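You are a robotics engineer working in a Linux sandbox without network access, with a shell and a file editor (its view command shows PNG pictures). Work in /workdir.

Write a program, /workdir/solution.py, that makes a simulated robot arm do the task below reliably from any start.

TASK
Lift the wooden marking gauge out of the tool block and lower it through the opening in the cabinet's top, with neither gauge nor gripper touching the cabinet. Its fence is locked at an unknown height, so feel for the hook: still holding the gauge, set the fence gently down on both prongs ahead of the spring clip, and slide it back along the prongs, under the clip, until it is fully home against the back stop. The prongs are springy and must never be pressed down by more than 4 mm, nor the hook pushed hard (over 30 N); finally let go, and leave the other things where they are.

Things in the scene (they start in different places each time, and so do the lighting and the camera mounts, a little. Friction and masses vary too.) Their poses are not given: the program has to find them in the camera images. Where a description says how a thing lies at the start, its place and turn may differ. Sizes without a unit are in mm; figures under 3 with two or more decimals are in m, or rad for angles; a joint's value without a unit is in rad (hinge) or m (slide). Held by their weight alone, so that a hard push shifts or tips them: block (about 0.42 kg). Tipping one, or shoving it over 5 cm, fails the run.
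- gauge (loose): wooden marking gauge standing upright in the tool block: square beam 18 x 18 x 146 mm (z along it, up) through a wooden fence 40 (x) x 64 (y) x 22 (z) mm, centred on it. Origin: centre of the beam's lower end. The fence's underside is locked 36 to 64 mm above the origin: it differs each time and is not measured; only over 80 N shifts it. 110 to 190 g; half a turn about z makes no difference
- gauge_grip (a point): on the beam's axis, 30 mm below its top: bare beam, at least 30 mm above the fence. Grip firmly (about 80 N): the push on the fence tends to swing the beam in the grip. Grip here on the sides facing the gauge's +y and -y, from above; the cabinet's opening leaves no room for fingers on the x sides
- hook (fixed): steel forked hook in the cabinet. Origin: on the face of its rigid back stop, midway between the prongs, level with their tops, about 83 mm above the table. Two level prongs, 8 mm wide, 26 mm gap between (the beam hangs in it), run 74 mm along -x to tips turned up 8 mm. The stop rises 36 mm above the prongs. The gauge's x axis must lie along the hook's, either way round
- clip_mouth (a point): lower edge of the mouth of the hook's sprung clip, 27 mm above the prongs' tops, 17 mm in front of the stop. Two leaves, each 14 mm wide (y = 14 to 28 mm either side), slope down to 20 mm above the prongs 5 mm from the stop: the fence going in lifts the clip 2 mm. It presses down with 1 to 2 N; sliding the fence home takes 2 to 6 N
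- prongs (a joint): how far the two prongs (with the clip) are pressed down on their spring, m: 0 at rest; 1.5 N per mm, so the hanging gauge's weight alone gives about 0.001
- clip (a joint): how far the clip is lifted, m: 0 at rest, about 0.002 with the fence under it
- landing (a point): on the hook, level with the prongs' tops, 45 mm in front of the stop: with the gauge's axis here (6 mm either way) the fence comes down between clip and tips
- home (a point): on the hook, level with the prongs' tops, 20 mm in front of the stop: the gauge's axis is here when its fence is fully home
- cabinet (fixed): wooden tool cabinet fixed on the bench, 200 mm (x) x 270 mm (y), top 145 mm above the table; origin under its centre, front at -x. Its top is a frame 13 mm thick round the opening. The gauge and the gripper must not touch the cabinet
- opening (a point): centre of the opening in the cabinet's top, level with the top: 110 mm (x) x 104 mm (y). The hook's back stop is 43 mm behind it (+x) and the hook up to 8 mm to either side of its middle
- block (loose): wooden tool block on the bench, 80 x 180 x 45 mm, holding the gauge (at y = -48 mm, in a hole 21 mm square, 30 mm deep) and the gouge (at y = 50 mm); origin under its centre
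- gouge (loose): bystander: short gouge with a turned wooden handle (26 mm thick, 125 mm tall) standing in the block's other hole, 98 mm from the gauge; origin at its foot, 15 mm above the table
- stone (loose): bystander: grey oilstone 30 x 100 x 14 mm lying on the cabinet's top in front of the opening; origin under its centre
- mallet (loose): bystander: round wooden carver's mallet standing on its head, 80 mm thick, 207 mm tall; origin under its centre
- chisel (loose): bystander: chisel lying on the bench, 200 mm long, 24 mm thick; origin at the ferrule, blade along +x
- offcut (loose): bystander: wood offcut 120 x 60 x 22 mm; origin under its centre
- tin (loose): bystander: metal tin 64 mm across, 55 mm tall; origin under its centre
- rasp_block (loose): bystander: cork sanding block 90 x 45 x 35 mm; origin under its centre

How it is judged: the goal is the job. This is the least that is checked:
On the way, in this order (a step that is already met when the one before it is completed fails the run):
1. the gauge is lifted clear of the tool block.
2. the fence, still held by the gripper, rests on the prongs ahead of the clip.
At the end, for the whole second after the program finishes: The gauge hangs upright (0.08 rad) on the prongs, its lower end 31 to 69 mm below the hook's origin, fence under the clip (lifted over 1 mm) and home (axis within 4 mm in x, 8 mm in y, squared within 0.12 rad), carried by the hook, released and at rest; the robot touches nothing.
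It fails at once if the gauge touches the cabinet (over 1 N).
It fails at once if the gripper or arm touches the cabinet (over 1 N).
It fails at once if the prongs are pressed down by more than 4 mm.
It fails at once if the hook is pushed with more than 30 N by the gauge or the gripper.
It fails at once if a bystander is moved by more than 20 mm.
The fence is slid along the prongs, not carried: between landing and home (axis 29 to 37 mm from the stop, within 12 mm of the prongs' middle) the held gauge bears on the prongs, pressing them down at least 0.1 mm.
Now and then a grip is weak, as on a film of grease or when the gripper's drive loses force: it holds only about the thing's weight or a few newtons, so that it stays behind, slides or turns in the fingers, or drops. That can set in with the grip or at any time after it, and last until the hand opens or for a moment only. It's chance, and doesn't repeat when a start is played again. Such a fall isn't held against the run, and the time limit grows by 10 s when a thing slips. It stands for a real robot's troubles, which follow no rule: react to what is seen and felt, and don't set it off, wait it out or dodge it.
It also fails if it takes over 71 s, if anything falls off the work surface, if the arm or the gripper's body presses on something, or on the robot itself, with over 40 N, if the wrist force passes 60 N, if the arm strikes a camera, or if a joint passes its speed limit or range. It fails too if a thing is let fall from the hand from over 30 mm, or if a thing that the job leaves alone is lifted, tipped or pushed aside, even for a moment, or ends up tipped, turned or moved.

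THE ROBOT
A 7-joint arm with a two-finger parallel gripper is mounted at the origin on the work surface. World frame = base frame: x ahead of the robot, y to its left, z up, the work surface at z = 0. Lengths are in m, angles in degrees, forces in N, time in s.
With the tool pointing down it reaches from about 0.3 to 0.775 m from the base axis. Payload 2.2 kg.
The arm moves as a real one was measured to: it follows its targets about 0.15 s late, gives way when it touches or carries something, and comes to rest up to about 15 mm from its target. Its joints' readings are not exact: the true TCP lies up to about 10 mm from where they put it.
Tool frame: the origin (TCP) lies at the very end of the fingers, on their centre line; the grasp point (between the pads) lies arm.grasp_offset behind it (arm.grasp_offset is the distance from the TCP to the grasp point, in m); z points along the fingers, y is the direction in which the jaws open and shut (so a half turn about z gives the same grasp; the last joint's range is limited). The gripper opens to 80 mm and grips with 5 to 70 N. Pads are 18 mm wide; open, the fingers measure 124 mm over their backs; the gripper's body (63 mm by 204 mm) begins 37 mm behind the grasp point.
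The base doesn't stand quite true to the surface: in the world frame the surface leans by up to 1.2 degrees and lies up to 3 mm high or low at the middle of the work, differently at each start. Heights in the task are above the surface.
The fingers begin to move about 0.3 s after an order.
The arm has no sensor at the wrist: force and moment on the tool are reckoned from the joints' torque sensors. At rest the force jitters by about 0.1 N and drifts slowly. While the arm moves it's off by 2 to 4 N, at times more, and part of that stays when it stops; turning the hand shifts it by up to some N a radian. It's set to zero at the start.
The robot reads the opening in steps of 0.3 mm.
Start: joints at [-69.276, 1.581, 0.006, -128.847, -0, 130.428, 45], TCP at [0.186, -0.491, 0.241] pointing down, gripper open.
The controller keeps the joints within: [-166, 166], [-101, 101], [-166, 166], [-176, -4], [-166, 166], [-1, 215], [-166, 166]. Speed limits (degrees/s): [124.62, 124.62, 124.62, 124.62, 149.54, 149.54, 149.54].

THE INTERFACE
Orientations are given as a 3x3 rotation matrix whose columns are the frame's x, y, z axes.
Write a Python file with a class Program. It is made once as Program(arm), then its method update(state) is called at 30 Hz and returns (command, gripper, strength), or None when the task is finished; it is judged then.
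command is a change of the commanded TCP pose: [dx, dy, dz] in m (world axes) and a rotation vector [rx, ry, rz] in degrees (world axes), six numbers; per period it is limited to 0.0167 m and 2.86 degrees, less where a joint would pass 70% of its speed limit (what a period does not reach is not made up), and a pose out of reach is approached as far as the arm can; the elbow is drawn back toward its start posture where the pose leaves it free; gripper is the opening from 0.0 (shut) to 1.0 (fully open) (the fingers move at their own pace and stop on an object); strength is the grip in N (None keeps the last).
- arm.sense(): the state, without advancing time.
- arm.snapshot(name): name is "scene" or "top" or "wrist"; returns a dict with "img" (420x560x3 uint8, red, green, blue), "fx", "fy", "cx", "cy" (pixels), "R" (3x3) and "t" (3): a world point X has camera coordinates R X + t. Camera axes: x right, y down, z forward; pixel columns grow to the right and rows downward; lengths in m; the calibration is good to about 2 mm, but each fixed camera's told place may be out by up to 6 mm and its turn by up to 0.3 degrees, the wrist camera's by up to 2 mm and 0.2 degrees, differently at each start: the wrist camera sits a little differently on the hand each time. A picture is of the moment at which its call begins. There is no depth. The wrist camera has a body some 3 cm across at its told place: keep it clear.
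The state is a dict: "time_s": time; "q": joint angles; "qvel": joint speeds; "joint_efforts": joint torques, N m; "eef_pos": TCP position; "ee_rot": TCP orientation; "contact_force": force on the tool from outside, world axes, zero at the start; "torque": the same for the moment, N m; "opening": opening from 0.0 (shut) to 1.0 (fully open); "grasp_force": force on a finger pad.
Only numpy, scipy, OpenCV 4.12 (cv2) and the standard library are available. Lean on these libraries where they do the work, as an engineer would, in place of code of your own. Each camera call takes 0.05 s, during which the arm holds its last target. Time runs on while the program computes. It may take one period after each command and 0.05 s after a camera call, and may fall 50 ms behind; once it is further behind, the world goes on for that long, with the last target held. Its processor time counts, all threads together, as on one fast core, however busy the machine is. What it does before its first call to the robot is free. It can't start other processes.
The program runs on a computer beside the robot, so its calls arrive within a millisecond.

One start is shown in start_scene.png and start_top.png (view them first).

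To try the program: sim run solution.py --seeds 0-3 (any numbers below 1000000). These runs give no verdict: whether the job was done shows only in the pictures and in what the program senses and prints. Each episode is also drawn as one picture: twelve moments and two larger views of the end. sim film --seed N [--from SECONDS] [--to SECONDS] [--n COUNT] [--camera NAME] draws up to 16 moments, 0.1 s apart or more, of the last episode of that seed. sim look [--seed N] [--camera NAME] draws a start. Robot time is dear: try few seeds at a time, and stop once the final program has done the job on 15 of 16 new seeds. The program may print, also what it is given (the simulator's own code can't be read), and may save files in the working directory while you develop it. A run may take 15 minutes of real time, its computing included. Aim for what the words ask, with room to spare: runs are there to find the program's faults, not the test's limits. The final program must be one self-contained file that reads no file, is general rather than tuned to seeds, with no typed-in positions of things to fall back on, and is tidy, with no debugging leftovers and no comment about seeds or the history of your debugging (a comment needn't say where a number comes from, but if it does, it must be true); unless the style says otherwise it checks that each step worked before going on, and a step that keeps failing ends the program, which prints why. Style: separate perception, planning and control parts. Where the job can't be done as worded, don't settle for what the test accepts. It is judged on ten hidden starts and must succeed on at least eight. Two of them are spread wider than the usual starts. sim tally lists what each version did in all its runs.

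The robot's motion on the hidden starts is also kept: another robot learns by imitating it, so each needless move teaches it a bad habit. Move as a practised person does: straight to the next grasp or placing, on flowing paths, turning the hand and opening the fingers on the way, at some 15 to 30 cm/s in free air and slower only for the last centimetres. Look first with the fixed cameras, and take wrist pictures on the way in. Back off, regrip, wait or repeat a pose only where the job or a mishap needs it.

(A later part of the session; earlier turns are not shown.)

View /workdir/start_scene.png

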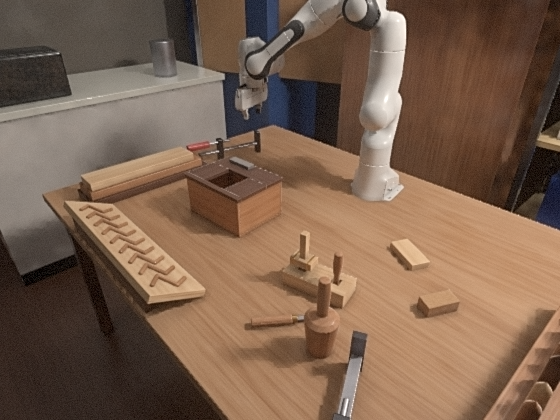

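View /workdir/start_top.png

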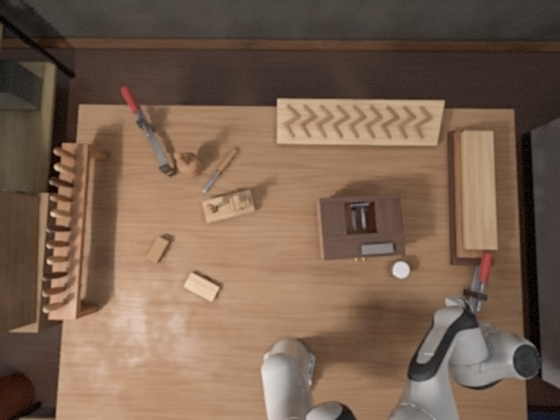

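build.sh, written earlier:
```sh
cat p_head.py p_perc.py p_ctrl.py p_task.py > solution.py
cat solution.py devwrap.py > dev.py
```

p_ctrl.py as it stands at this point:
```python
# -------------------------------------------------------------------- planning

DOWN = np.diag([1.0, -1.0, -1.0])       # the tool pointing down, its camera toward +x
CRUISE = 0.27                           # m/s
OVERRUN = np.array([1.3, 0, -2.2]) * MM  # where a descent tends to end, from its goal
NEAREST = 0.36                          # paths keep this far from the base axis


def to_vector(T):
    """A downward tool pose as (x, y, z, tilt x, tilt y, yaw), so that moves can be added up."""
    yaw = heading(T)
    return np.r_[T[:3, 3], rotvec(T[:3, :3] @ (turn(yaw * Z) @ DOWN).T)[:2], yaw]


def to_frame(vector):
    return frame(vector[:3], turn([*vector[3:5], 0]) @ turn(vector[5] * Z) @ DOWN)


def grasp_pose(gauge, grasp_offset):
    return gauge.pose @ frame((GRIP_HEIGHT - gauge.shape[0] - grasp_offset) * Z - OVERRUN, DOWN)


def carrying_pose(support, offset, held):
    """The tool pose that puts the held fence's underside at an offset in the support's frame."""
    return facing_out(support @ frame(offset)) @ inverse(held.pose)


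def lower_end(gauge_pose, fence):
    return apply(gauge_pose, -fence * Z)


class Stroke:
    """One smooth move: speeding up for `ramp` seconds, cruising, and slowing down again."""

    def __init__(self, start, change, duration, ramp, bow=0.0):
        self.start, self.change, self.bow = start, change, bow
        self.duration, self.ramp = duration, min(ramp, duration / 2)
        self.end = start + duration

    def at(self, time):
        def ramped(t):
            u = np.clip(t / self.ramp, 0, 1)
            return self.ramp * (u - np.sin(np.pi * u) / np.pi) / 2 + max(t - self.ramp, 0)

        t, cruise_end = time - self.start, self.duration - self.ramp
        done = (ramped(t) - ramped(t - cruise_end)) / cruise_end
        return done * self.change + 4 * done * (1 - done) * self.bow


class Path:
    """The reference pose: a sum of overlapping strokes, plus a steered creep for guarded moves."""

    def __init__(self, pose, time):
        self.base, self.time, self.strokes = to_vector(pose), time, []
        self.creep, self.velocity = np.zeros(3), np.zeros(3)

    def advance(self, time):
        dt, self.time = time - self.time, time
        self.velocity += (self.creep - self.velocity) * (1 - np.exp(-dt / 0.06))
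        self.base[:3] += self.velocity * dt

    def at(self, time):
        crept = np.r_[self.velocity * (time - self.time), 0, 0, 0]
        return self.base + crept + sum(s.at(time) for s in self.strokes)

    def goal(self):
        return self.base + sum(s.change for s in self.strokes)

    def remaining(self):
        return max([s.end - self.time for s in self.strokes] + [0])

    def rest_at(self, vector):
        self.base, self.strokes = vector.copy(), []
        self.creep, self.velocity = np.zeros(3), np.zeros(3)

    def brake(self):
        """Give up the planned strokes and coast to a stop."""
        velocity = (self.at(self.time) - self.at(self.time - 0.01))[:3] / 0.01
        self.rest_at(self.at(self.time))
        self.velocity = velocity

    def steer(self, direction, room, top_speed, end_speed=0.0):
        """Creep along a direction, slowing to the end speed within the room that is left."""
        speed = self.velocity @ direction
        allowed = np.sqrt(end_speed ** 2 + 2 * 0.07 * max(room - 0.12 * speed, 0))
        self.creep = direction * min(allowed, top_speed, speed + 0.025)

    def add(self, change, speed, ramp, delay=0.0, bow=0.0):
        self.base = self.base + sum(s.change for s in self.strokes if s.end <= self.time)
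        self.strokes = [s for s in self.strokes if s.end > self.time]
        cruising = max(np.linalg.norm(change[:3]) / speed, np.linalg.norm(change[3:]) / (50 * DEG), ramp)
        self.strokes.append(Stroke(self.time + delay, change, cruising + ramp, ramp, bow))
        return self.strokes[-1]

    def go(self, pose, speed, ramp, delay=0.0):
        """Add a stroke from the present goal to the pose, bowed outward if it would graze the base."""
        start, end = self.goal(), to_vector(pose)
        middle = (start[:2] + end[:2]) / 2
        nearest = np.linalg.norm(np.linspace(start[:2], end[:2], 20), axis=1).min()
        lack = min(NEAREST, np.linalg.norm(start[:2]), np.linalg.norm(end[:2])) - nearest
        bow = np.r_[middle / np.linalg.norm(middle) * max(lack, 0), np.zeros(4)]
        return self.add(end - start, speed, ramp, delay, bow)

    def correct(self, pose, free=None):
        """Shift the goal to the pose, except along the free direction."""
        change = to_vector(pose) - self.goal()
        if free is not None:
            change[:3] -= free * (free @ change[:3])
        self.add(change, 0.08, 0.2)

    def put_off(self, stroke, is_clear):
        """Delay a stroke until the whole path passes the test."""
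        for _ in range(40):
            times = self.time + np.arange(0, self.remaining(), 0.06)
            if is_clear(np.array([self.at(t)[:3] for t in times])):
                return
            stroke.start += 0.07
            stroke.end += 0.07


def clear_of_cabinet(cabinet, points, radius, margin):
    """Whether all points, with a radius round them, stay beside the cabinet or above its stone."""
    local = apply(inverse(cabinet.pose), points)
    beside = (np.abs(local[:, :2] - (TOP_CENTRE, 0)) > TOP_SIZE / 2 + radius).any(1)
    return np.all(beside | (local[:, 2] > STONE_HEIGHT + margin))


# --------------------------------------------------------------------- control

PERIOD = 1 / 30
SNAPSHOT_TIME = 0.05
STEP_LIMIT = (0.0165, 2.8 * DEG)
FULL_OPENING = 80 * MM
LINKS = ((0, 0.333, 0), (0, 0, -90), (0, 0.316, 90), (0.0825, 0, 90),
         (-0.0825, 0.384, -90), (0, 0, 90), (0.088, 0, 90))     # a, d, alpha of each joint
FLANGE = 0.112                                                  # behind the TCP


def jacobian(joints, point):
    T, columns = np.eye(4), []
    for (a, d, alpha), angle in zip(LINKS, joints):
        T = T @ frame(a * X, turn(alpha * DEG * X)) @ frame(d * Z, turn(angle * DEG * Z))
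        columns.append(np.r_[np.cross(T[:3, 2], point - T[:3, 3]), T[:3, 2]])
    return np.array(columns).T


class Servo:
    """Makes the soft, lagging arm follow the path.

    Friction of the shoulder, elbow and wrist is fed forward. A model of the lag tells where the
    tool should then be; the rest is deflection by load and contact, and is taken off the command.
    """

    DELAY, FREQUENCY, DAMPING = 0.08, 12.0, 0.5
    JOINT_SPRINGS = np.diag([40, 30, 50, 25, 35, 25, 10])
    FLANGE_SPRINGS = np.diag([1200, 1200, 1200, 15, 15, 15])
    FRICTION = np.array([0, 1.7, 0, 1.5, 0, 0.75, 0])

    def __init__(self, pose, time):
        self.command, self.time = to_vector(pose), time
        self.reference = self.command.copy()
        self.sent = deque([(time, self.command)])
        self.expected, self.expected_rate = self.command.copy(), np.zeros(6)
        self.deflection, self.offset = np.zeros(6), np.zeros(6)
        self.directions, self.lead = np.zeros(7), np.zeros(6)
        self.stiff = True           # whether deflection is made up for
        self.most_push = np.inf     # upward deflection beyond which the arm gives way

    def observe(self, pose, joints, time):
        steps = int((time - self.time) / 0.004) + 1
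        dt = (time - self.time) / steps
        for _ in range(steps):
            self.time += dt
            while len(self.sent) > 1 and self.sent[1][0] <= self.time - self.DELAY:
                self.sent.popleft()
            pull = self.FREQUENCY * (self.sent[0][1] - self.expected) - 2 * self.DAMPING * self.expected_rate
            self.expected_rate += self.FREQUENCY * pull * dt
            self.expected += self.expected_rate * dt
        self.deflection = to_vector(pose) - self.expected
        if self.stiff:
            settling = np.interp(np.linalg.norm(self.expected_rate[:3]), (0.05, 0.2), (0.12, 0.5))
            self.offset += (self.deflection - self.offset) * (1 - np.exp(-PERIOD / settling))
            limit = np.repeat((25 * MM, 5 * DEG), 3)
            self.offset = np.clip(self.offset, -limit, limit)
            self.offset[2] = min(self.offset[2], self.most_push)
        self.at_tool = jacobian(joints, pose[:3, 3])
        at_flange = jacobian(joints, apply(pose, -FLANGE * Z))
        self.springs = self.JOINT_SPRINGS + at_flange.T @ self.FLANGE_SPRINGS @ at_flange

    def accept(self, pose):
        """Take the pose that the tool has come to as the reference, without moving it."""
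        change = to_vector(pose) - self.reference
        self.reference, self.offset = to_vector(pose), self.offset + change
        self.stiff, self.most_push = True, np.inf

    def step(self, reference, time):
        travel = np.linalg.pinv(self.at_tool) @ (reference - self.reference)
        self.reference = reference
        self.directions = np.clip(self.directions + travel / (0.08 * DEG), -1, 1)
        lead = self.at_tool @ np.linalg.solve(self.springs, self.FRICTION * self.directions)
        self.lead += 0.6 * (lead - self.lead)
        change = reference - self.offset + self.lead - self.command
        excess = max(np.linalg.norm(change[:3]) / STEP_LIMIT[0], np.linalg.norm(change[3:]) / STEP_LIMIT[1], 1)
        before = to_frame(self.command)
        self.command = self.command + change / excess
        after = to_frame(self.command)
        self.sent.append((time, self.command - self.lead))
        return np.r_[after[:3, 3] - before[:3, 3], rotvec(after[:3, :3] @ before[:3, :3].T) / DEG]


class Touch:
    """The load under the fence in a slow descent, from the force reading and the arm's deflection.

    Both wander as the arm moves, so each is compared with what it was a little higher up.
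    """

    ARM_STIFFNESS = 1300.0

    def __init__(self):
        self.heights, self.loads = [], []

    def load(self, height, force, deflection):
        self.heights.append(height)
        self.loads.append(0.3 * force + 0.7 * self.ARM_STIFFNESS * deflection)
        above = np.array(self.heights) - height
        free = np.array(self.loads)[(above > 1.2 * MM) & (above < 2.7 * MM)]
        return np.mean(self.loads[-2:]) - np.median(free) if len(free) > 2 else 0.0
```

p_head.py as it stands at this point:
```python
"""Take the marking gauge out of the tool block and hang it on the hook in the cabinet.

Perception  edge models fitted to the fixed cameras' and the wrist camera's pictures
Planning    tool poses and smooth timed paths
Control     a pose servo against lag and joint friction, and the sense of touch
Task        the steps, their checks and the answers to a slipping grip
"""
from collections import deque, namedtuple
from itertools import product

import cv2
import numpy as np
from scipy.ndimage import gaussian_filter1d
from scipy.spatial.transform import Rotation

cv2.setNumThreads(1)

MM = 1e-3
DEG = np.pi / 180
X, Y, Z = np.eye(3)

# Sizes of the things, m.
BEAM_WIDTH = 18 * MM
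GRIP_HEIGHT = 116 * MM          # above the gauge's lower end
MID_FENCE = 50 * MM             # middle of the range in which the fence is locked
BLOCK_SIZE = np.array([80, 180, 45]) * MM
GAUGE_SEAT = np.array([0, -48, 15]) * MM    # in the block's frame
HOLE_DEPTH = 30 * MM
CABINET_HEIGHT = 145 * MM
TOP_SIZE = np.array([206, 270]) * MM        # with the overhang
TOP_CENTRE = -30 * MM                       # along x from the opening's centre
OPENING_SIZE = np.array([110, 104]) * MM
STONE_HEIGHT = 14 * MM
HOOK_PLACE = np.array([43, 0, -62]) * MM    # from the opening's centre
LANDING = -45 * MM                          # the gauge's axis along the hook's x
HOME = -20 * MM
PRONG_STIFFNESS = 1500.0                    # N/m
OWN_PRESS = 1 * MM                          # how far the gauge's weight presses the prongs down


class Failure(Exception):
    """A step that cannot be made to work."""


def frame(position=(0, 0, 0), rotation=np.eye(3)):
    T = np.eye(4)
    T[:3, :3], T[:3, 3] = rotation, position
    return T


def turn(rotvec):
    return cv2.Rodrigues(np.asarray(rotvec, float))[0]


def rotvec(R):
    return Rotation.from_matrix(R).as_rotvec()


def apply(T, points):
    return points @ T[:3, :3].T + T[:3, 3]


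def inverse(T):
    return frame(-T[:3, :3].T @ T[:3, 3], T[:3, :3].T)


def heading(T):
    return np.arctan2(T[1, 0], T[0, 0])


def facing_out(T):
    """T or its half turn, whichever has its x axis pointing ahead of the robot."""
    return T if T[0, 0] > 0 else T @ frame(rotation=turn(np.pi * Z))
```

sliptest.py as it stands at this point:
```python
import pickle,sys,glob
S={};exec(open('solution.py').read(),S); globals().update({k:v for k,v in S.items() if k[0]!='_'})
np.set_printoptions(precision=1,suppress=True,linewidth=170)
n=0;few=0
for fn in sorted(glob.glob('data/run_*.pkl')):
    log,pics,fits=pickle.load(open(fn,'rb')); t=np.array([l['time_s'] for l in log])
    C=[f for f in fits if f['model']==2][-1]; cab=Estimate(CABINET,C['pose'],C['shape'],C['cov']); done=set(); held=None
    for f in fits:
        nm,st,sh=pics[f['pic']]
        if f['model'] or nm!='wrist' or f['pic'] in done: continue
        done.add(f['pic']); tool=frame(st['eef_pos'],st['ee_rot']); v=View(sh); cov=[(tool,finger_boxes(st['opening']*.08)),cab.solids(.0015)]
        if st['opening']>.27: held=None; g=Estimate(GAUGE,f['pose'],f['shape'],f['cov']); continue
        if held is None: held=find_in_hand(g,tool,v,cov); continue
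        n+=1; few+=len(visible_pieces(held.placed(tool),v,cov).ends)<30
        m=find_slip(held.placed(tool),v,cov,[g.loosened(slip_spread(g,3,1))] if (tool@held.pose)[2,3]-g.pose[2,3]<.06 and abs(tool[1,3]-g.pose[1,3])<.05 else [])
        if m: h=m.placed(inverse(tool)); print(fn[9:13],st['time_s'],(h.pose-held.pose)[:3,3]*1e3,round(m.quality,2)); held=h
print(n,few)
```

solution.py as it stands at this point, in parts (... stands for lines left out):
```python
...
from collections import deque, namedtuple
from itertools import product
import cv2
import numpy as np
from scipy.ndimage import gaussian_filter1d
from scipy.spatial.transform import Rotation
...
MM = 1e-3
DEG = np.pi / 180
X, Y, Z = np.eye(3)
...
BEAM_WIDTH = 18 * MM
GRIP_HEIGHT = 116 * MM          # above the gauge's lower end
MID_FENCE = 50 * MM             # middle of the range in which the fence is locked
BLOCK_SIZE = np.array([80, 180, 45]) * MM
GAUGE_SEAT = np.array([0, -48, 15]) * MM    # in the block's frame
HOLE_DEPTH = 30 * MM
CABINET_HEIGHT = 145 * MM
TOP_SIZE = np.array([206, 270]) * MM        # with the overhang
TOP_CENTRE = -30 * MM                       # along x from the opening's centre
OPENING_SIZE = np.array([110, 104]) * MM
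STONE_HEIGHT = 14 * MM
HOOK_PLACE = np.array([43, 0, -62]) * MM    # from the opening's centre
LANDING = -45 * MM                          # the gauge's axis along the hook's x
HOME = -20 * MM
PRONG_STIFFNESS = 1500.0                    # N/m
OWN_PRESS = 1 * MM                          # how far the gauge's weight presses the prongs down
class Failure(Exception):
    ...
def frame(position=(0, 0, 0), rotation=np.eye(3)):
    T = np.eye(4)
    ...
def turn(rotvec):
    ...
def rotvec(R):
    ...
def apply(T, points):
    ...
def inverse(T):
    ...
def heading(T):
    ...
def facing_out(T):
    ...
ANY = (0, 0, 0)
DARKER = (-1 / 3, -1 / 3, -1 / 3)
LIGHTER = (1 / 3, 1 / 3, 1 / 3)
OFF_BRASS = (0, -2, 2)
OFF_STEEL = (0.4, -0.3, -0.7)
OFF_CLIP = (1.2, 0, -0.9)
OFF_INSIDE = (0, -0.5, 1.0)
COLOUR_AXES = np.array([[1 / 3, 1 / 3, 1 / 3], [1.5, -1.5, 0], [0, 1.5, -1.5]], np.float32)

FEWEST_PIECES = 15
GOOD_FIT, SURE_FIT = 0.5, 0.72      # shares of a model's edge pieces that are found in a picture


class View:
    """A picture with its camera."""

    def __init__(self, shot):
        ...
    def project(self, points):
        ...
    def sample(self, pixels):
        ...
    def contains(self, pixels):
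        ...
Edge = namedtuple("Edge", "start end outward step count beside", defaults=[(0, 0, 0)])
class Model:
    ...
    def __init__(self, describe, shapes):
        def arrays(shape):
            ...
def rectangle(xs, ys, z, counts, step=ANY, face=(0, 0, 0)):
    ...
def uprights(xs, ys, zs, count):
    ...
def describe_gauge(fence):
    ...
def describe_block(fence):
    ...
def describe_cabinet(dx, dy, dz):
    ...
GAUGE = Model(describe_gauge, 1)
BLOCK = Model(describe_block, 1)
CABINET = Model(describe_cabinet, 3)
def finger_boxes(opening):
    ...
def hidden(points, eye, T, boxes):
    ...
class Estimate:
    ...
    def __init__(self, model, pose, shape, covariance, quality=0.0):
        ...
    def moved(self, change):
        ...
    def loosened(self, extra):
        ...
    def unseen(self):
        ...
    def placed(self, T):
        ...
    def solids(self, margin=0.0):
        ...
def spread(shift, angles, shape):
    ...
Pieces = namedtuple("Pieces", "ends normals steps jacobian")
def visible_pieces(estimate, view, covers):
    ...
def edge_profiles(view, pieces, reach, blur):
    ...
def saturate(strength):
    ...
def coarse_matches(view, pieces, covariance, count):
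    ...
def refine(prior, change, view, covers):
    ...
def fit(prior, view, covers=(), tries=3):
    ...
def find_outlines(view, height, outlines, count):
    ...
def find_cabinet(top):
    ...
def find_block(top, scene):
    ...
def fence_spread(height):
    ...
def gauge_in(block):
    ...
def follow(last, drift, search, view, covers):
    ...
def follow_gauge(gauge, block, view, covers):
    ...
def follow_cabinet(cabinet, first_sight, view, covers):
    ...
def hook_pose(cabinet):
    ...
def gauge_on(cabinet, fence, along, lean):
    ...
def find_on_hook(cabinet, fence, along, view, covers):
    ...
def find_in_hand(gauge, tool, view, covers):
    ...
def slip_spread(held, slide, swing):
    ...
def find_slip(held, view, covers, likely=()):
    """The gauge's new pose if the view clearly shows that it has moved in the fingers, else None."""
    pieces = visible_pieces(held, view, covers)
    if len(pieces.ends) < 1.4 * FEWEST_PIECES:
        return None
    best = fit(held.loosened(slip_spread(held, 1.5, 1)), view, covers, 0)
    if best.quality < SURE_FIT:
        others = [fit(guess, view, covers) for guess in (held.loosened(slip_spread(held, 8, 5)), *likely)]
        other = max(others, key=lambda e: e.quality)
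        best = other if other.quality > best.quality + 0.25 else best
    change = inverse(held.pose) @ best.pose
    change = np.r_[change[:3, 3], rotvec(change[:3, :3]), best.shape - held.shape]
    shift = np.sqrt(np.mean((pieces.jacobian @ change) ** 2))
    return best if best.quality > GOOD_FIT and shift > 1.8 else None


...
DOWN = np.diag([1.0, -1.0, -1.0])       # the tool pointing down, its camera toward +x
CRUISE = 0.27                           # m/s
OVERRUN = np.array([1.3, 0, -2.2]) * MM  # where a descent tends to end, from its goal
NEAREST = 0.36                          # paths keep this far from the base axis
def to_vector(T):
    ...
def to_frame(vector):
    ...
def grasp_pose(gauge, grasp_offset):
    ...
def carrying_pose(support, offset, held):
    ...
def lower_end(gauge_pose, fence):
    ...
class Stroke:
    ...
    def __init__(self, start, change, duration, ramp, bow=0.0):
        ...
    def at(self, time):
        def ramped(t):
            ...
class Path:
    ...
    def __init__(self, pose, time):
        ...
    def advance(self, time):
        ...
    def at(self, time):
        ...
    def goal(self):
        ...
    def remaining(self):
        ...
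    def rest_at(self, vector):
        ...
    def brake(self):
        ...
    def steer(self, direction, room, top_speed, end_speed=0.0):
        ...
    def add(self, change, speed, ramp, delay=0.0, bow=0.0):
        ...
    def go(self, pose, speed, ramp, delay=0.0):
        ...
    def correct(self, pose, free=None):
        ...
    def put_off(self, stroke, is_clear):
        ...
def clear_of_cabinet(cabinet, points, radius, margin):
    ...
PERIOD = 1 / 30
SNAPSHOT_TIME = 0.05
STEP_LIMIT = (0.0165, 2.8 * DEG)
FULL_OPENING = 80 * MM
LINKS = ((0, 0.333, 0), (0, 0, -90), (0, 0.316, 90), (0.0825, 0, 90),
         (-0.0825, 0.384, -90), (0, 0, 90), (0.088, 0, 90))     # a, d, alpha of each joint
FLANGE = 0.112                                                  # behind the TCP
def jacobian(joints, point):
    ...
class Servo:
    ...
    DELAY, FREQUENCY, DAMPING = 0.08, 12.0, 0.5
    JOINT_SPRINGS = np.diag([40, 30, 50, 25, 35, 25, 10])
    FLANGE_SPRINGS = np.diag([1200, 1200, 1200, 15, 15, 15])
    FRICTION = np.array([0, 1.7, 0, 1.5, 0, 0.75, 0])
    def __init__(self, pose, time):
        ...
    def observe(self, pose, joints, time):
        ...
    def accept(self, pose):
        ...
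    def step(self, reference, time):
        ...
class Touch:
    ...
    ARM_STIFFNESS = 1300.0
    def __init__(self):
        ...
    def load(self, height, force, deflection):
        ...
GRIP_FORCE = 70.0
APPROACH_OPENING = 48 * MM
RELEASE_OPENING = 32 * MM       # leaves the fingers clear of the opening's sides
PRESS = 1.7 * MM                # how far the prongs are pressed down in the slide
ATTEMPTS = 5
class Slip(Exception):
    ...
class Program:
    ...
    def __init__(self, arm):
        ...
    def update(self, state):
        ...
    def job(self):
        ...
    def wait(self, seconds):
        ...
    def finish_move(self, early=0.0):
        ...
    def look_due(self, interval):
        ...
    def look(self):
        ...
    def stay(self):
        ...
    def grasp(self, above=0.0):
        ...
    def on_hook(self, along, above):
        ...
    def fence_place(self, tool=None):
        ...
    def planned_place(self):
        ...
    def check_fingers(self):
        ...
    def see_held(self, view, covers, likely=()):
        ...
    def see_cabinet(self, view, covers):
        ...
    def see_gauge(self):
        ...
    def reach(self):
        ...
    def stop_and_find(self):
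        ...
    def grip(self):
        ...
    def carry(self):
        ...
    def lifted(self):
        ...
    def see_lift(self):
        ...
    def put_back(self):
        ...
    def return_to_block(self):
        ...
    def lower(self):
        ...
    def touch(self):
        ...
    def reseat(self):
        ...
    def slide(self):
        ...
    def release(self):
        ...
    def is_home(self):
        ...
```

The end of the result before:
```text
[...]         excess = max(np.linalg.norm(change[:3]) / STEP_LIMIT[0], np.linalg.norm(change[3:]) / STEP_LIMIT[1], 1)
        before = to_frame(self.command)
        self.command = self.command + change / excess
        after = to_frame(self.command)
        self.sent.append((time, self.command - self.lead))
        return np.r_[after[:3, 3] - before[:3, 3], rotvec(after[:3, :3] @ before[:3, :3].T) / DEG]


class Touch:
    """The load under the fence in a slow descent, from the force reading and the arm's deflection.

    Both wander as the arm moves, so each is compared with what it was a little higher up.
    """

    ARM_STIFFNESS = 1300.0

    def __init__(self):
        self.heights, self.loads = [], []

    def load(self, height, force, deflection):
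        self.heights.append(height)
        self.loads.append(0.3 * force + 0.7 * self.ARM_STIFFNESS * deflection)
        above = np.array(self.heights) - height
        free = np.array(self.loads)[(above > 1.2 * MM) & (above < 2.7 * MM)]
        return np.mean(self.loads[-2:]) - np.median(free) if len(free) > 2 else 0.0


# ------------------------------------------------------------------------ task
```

```bash
cd /workdir; python3 - <<'E'
def sub(s,a,b):
    assert a in s,a
    return s.replace(a,b)
s=open('p_ctrl.py').read()
s=sub(s,'''passes the test."""
        for _ in range(40):''','''passes the test, or until the other strokes are done."""
        while any(other.end > stroke.start for other in self.strokes if other is not stroke):''')
s=sub(s,'''DOWN = np.diag([1.0, -1.0, -1.0])       # the tool pointing down, its camera toward +x
CRUISE = 0.27                           # m/s
OVERRUN = np.array([1.3, 0, -2.2]) * MM  # where a descent tends to end, from its goal
NEAREST = 0.36                          # paths''','''CRUISE = 0.27                               # m/s
OVERRUN = np.array([1.3, 0, -2.2]) * MM     # where a descent tends to end, from its goal
NEAREST = 0.36                              # paths''')
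open('p_ctrl.py','w').write(s)
s=open('p_head.py').read()
s=sub(s,"X, Y, Z = np.eye(3)\n","X, Y, Z = np.eye(3)\nDOWN = np.diag([1.0, -1.0, -1.0])           # the tool pointing down, its camera toward +x\n")
s=sub(s,"116 * MM          #","116 * MM                      #").replace("50 * MM             # middle","50 * MM                         # middle").replace("def turn(rotvec):\n    return cv2.Rodrigues(np.asarray(rotvec, float))[0]","def turn(vector):\n    return cv2.Rodrigues(np.asarray(vector, float))[0]")
open('p_head.py','w').write(s)
E
sh build.sh; sed -i 's/round(m.quality,2)); held=h/round(m.quality,2),len(visible_pieces(held.placed(tool),v,cov).ends),round(fit(held.placed(tool).loosened(slip_spread(held,1.5,1)),v,cov,0).quality,2)); held=h/' sliptest.py; python3 sliptest.py
```

```text
0645 7.5333 [0.7 0.7 2.9] 0.65 47 0.65
0916 9.5 [1.  0.5 1.1] 0.88 45 0.88
0916 9.7833 [0.7 0.  2.4] 0.84 42 0.84
0916 10.0667 [ 0.2  0.1 22.8] 0.94 50 0.32
0916 12.6167 [1.4 0.4 1.3] 0.9 67 0.9
2227 13.8917 [ 4.4 -0.3 -2.1] 0.71 22 0.45
3266 13.6083 [-0.9  0.4 -0.7] 0.59 21 0.59
5468 7.075 [ 0.4 -1.2 28. ] 0.8 46 0.32
5630 5.7 [-0.5 -0.2  6.5] 0.75 52 0.75
5630 6.0833 [-0.8 -1.4 22.9] 0.72 57 0.44
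5630 6.4667 [ 5.4  2.4 -3.2] 0.71 69 0.41
5630 8.2833 [ -5.3  -1.2 -27.7] 0.8 65 0.27
5630 16.35 [-3.7 -0.  -0.9] 0.81 22 0.55
7971 8.4917 [0.3 0.7 4.1] 0.78 43 0.78
8355 5.9417 [ 0.1 -0.3  8.3] 0.67 49 0.37
8355 6.2917 [-0.8 -1.7 36.9] 0.79 62 0.24
8355 7.0417 [ 5.6 -1.1 42.3] 0.54 59 0.25
8355 9.1917 [ -4.7   3.6 -87.4] 0.62 65 0.12
710 73
```

```bash
cd /workdir; python3 - <<'E'
s=open('p_perc.py').read()
s=s.replace("len(pieces.ends) < 1.4 * FEWEST_PIECES","len(pieces.ends) < FEWEST_FOR_SLIP").replace("FEWEST_PIECES = 15\n","FEWEST_PIECES, FEWEST_FOR_SLIP = 15, 25     # edge pieces in view, to fit at all and to tell a slip\n").replace("0.5, 0.72      # shares","0.5, 0.72              # shares")
open('p_perc.py','w').write(s)
E
sh build.sh; sim run solution.py --seeds 3000-3007 | grep -v drawn; sim run solution.py --seeds 3008-3015 | grep -v drawn; ls pics | grep _30
```

```text
seed 3000: ran (17.06 s, 0.19 s of it while the program computed)
  peaks (forces smoothed over 0.04 s; joint_speed as a share of its limit): {'wrist_N': 4.13, 'joint_speed': 0.31}
  printed:
    The gauge hangs home on the hook after 15.7 s.
seed 3001: ran (19.67 s, 0.28 s of it while the program computed)
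  peaks (forces smoothed over 0.04 s; joint_speed as a share of its limit): {'wrist_N': 4.59, 'joint_speed': 0.26}
  printed:
    At 5.9 s the beam is not between the fingers.
    The gauge hangs home on the hook after 18.3 s.
seed 3002: ran (16.4 s, 0.2 s of it while the program computed)
  peaks (forces smoothed over 0.04 s; joint_speed as a share of its limit): {'wrist_N': 4.49, 'joint_speed': 0.23}
  printed:
    The gauge hangs home on the hook after 15.1 s.
seed 3003: ran (17.98 s, 0.2 s of it while the program computed)
  peaks (forces smoothed over 0.04 s; joint_speed as a share of its limit): {'wrist_N': 4.42, 'joint_speed': 0.31}
  printed:
    The gauge hangs home on the hook after 16.6 s.
seed 3004: ran (16.71 s, 0.21 s of it while the program computed)
  peaks (forces smoothed over 0.04 s; joint_speed as a share of its limit): {'wrist_N': 3.84, 'joint_speed': 0.28}
  printed:
    The gauge hangs home on the hook after 15.4 s.
seed 3005: ran (17.77 s, 0.27 s of it while the program computed)
  peaks (forces smoothed over 0.04 s; joint_speed as a share of its limit): {'wrist_N': 3.75, 'joint_speed': 0.31}
  printed:
    The gauge hangs home on the hook after 16.4 s.
seed 3006: ran (17.5 s, 0.38 s of it while the program computed)
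  peaks (forces smoothed over 0.04 s; joint_speed as a share of its limit): {'wrist_N': 4.15, 'joint_speed': 0.33}
  printed:
    The gauge hangs home on the hook after 16.1 s.
seed 3007: ran (16.63 s, 0.25 s of it while the program computed)
  peaks (forces smoothed over 0.04 s; joint_speed as a share of its limit): {'wrist_N': 4.41, 'joint_speed': 0.32}
  printed:
    The gauge hangs home on the hook after 15.3 s.
8 run
seed 3008: ran (19.65 s, 0.22 s of it while the program computed)
  peaks (forces smoothed over 0.04 s; joint_speed as a share of its limit): {'wrist_N': 3.41, 'joint_speed': 0.32}
  printed:
    At 11.2 s the gauge turned in the fingers.
    The gauge hangs home on the hook after 18.3 s.
seed 3009: ran (17.4 s, 0.25 s of it while the program computed)
  peaks (forces smoothed over 0.04 s; joint_speed as a share of its limit): {'wrist_N': 4.12, 'joint_speed': 0.27}
  printed:
    The gauge hangs home on the hook after 16.1 s.
seed 3010: ran (17.78 s, 0.23 s of it while the program computed)
  peaks (forces smoothed over 0.04 s; joint_speed as a share of its limit): {'wrist_N': 4.46, 'joint_speed': 0.34}
  printed:
    The gauge hangs home on the hook after 16.4 s.
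seed 3011: ran (17.35 s, 0.4 s of it while the program computed)
  peaks (forces smoothed over 0.04 s; joint_speed as a share of its limit): {'wrist_N': 4.13, 'joint_speed': 0.31}
  printed:
    The gauge hangs home on the hook after 16.0 s.
seed 3012: ran (17.18 s, 0.22 s of it while the program computed)
  peaks (forces smoothed over 0.04 s; joint_speed as a share of its limit): {'wrist_N': 4.08, 'joint_speed': 0.29}
  printed:
    The gauge hangs home on the hook after 15.8 s.
seed 3013: ran (17.57 s, 0.27 s of it while the program computed)
  peaks (forces smoothed over 0.04 s; joint_speed as a share of its limit): {'wrist_N': 4.48, 'joint_speed': 0.26}
  printed:
    The gauge hangs home on the hook after 16.2 s.
seed 3014: ran (22.78 s, 0.22 s of it while the program computed)
  peaks (forces smoothed over 0.04 s; joint_speed as a share of its limit): {'wrist_N': 3.89, 'joint_speed': 0.41}
  printed:
    At 15.3 s the fence did not come to rest at the stop.
    The gauge hangs home on the hook after 21.4 s.
seed 3015: ran (16.92 s, 0.2 s of it while the program computed)
  peaks (forces smoothed over 0.04 s; joint_speed as a share of its limit): {'wrist_N': 4.2, 'joint_speed': 0.26}
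  printed:
    The gauge hangs home on the hook after 15.6 s.
8 run
film_30_14.png
film_58_3000.png
film_58_3001.png
film_58_3002.png
film_58_3003.png
film_58_3004.png
film_58_3005.png
film_58_3006.png
film_58_3007.png
film_66_3008.png
film_66_3009.png
film_66_3010.png
film_66_3011.png
film_66_3012.png
film_66_3013.png
film_66_3014.png
film_66_3015.png
```

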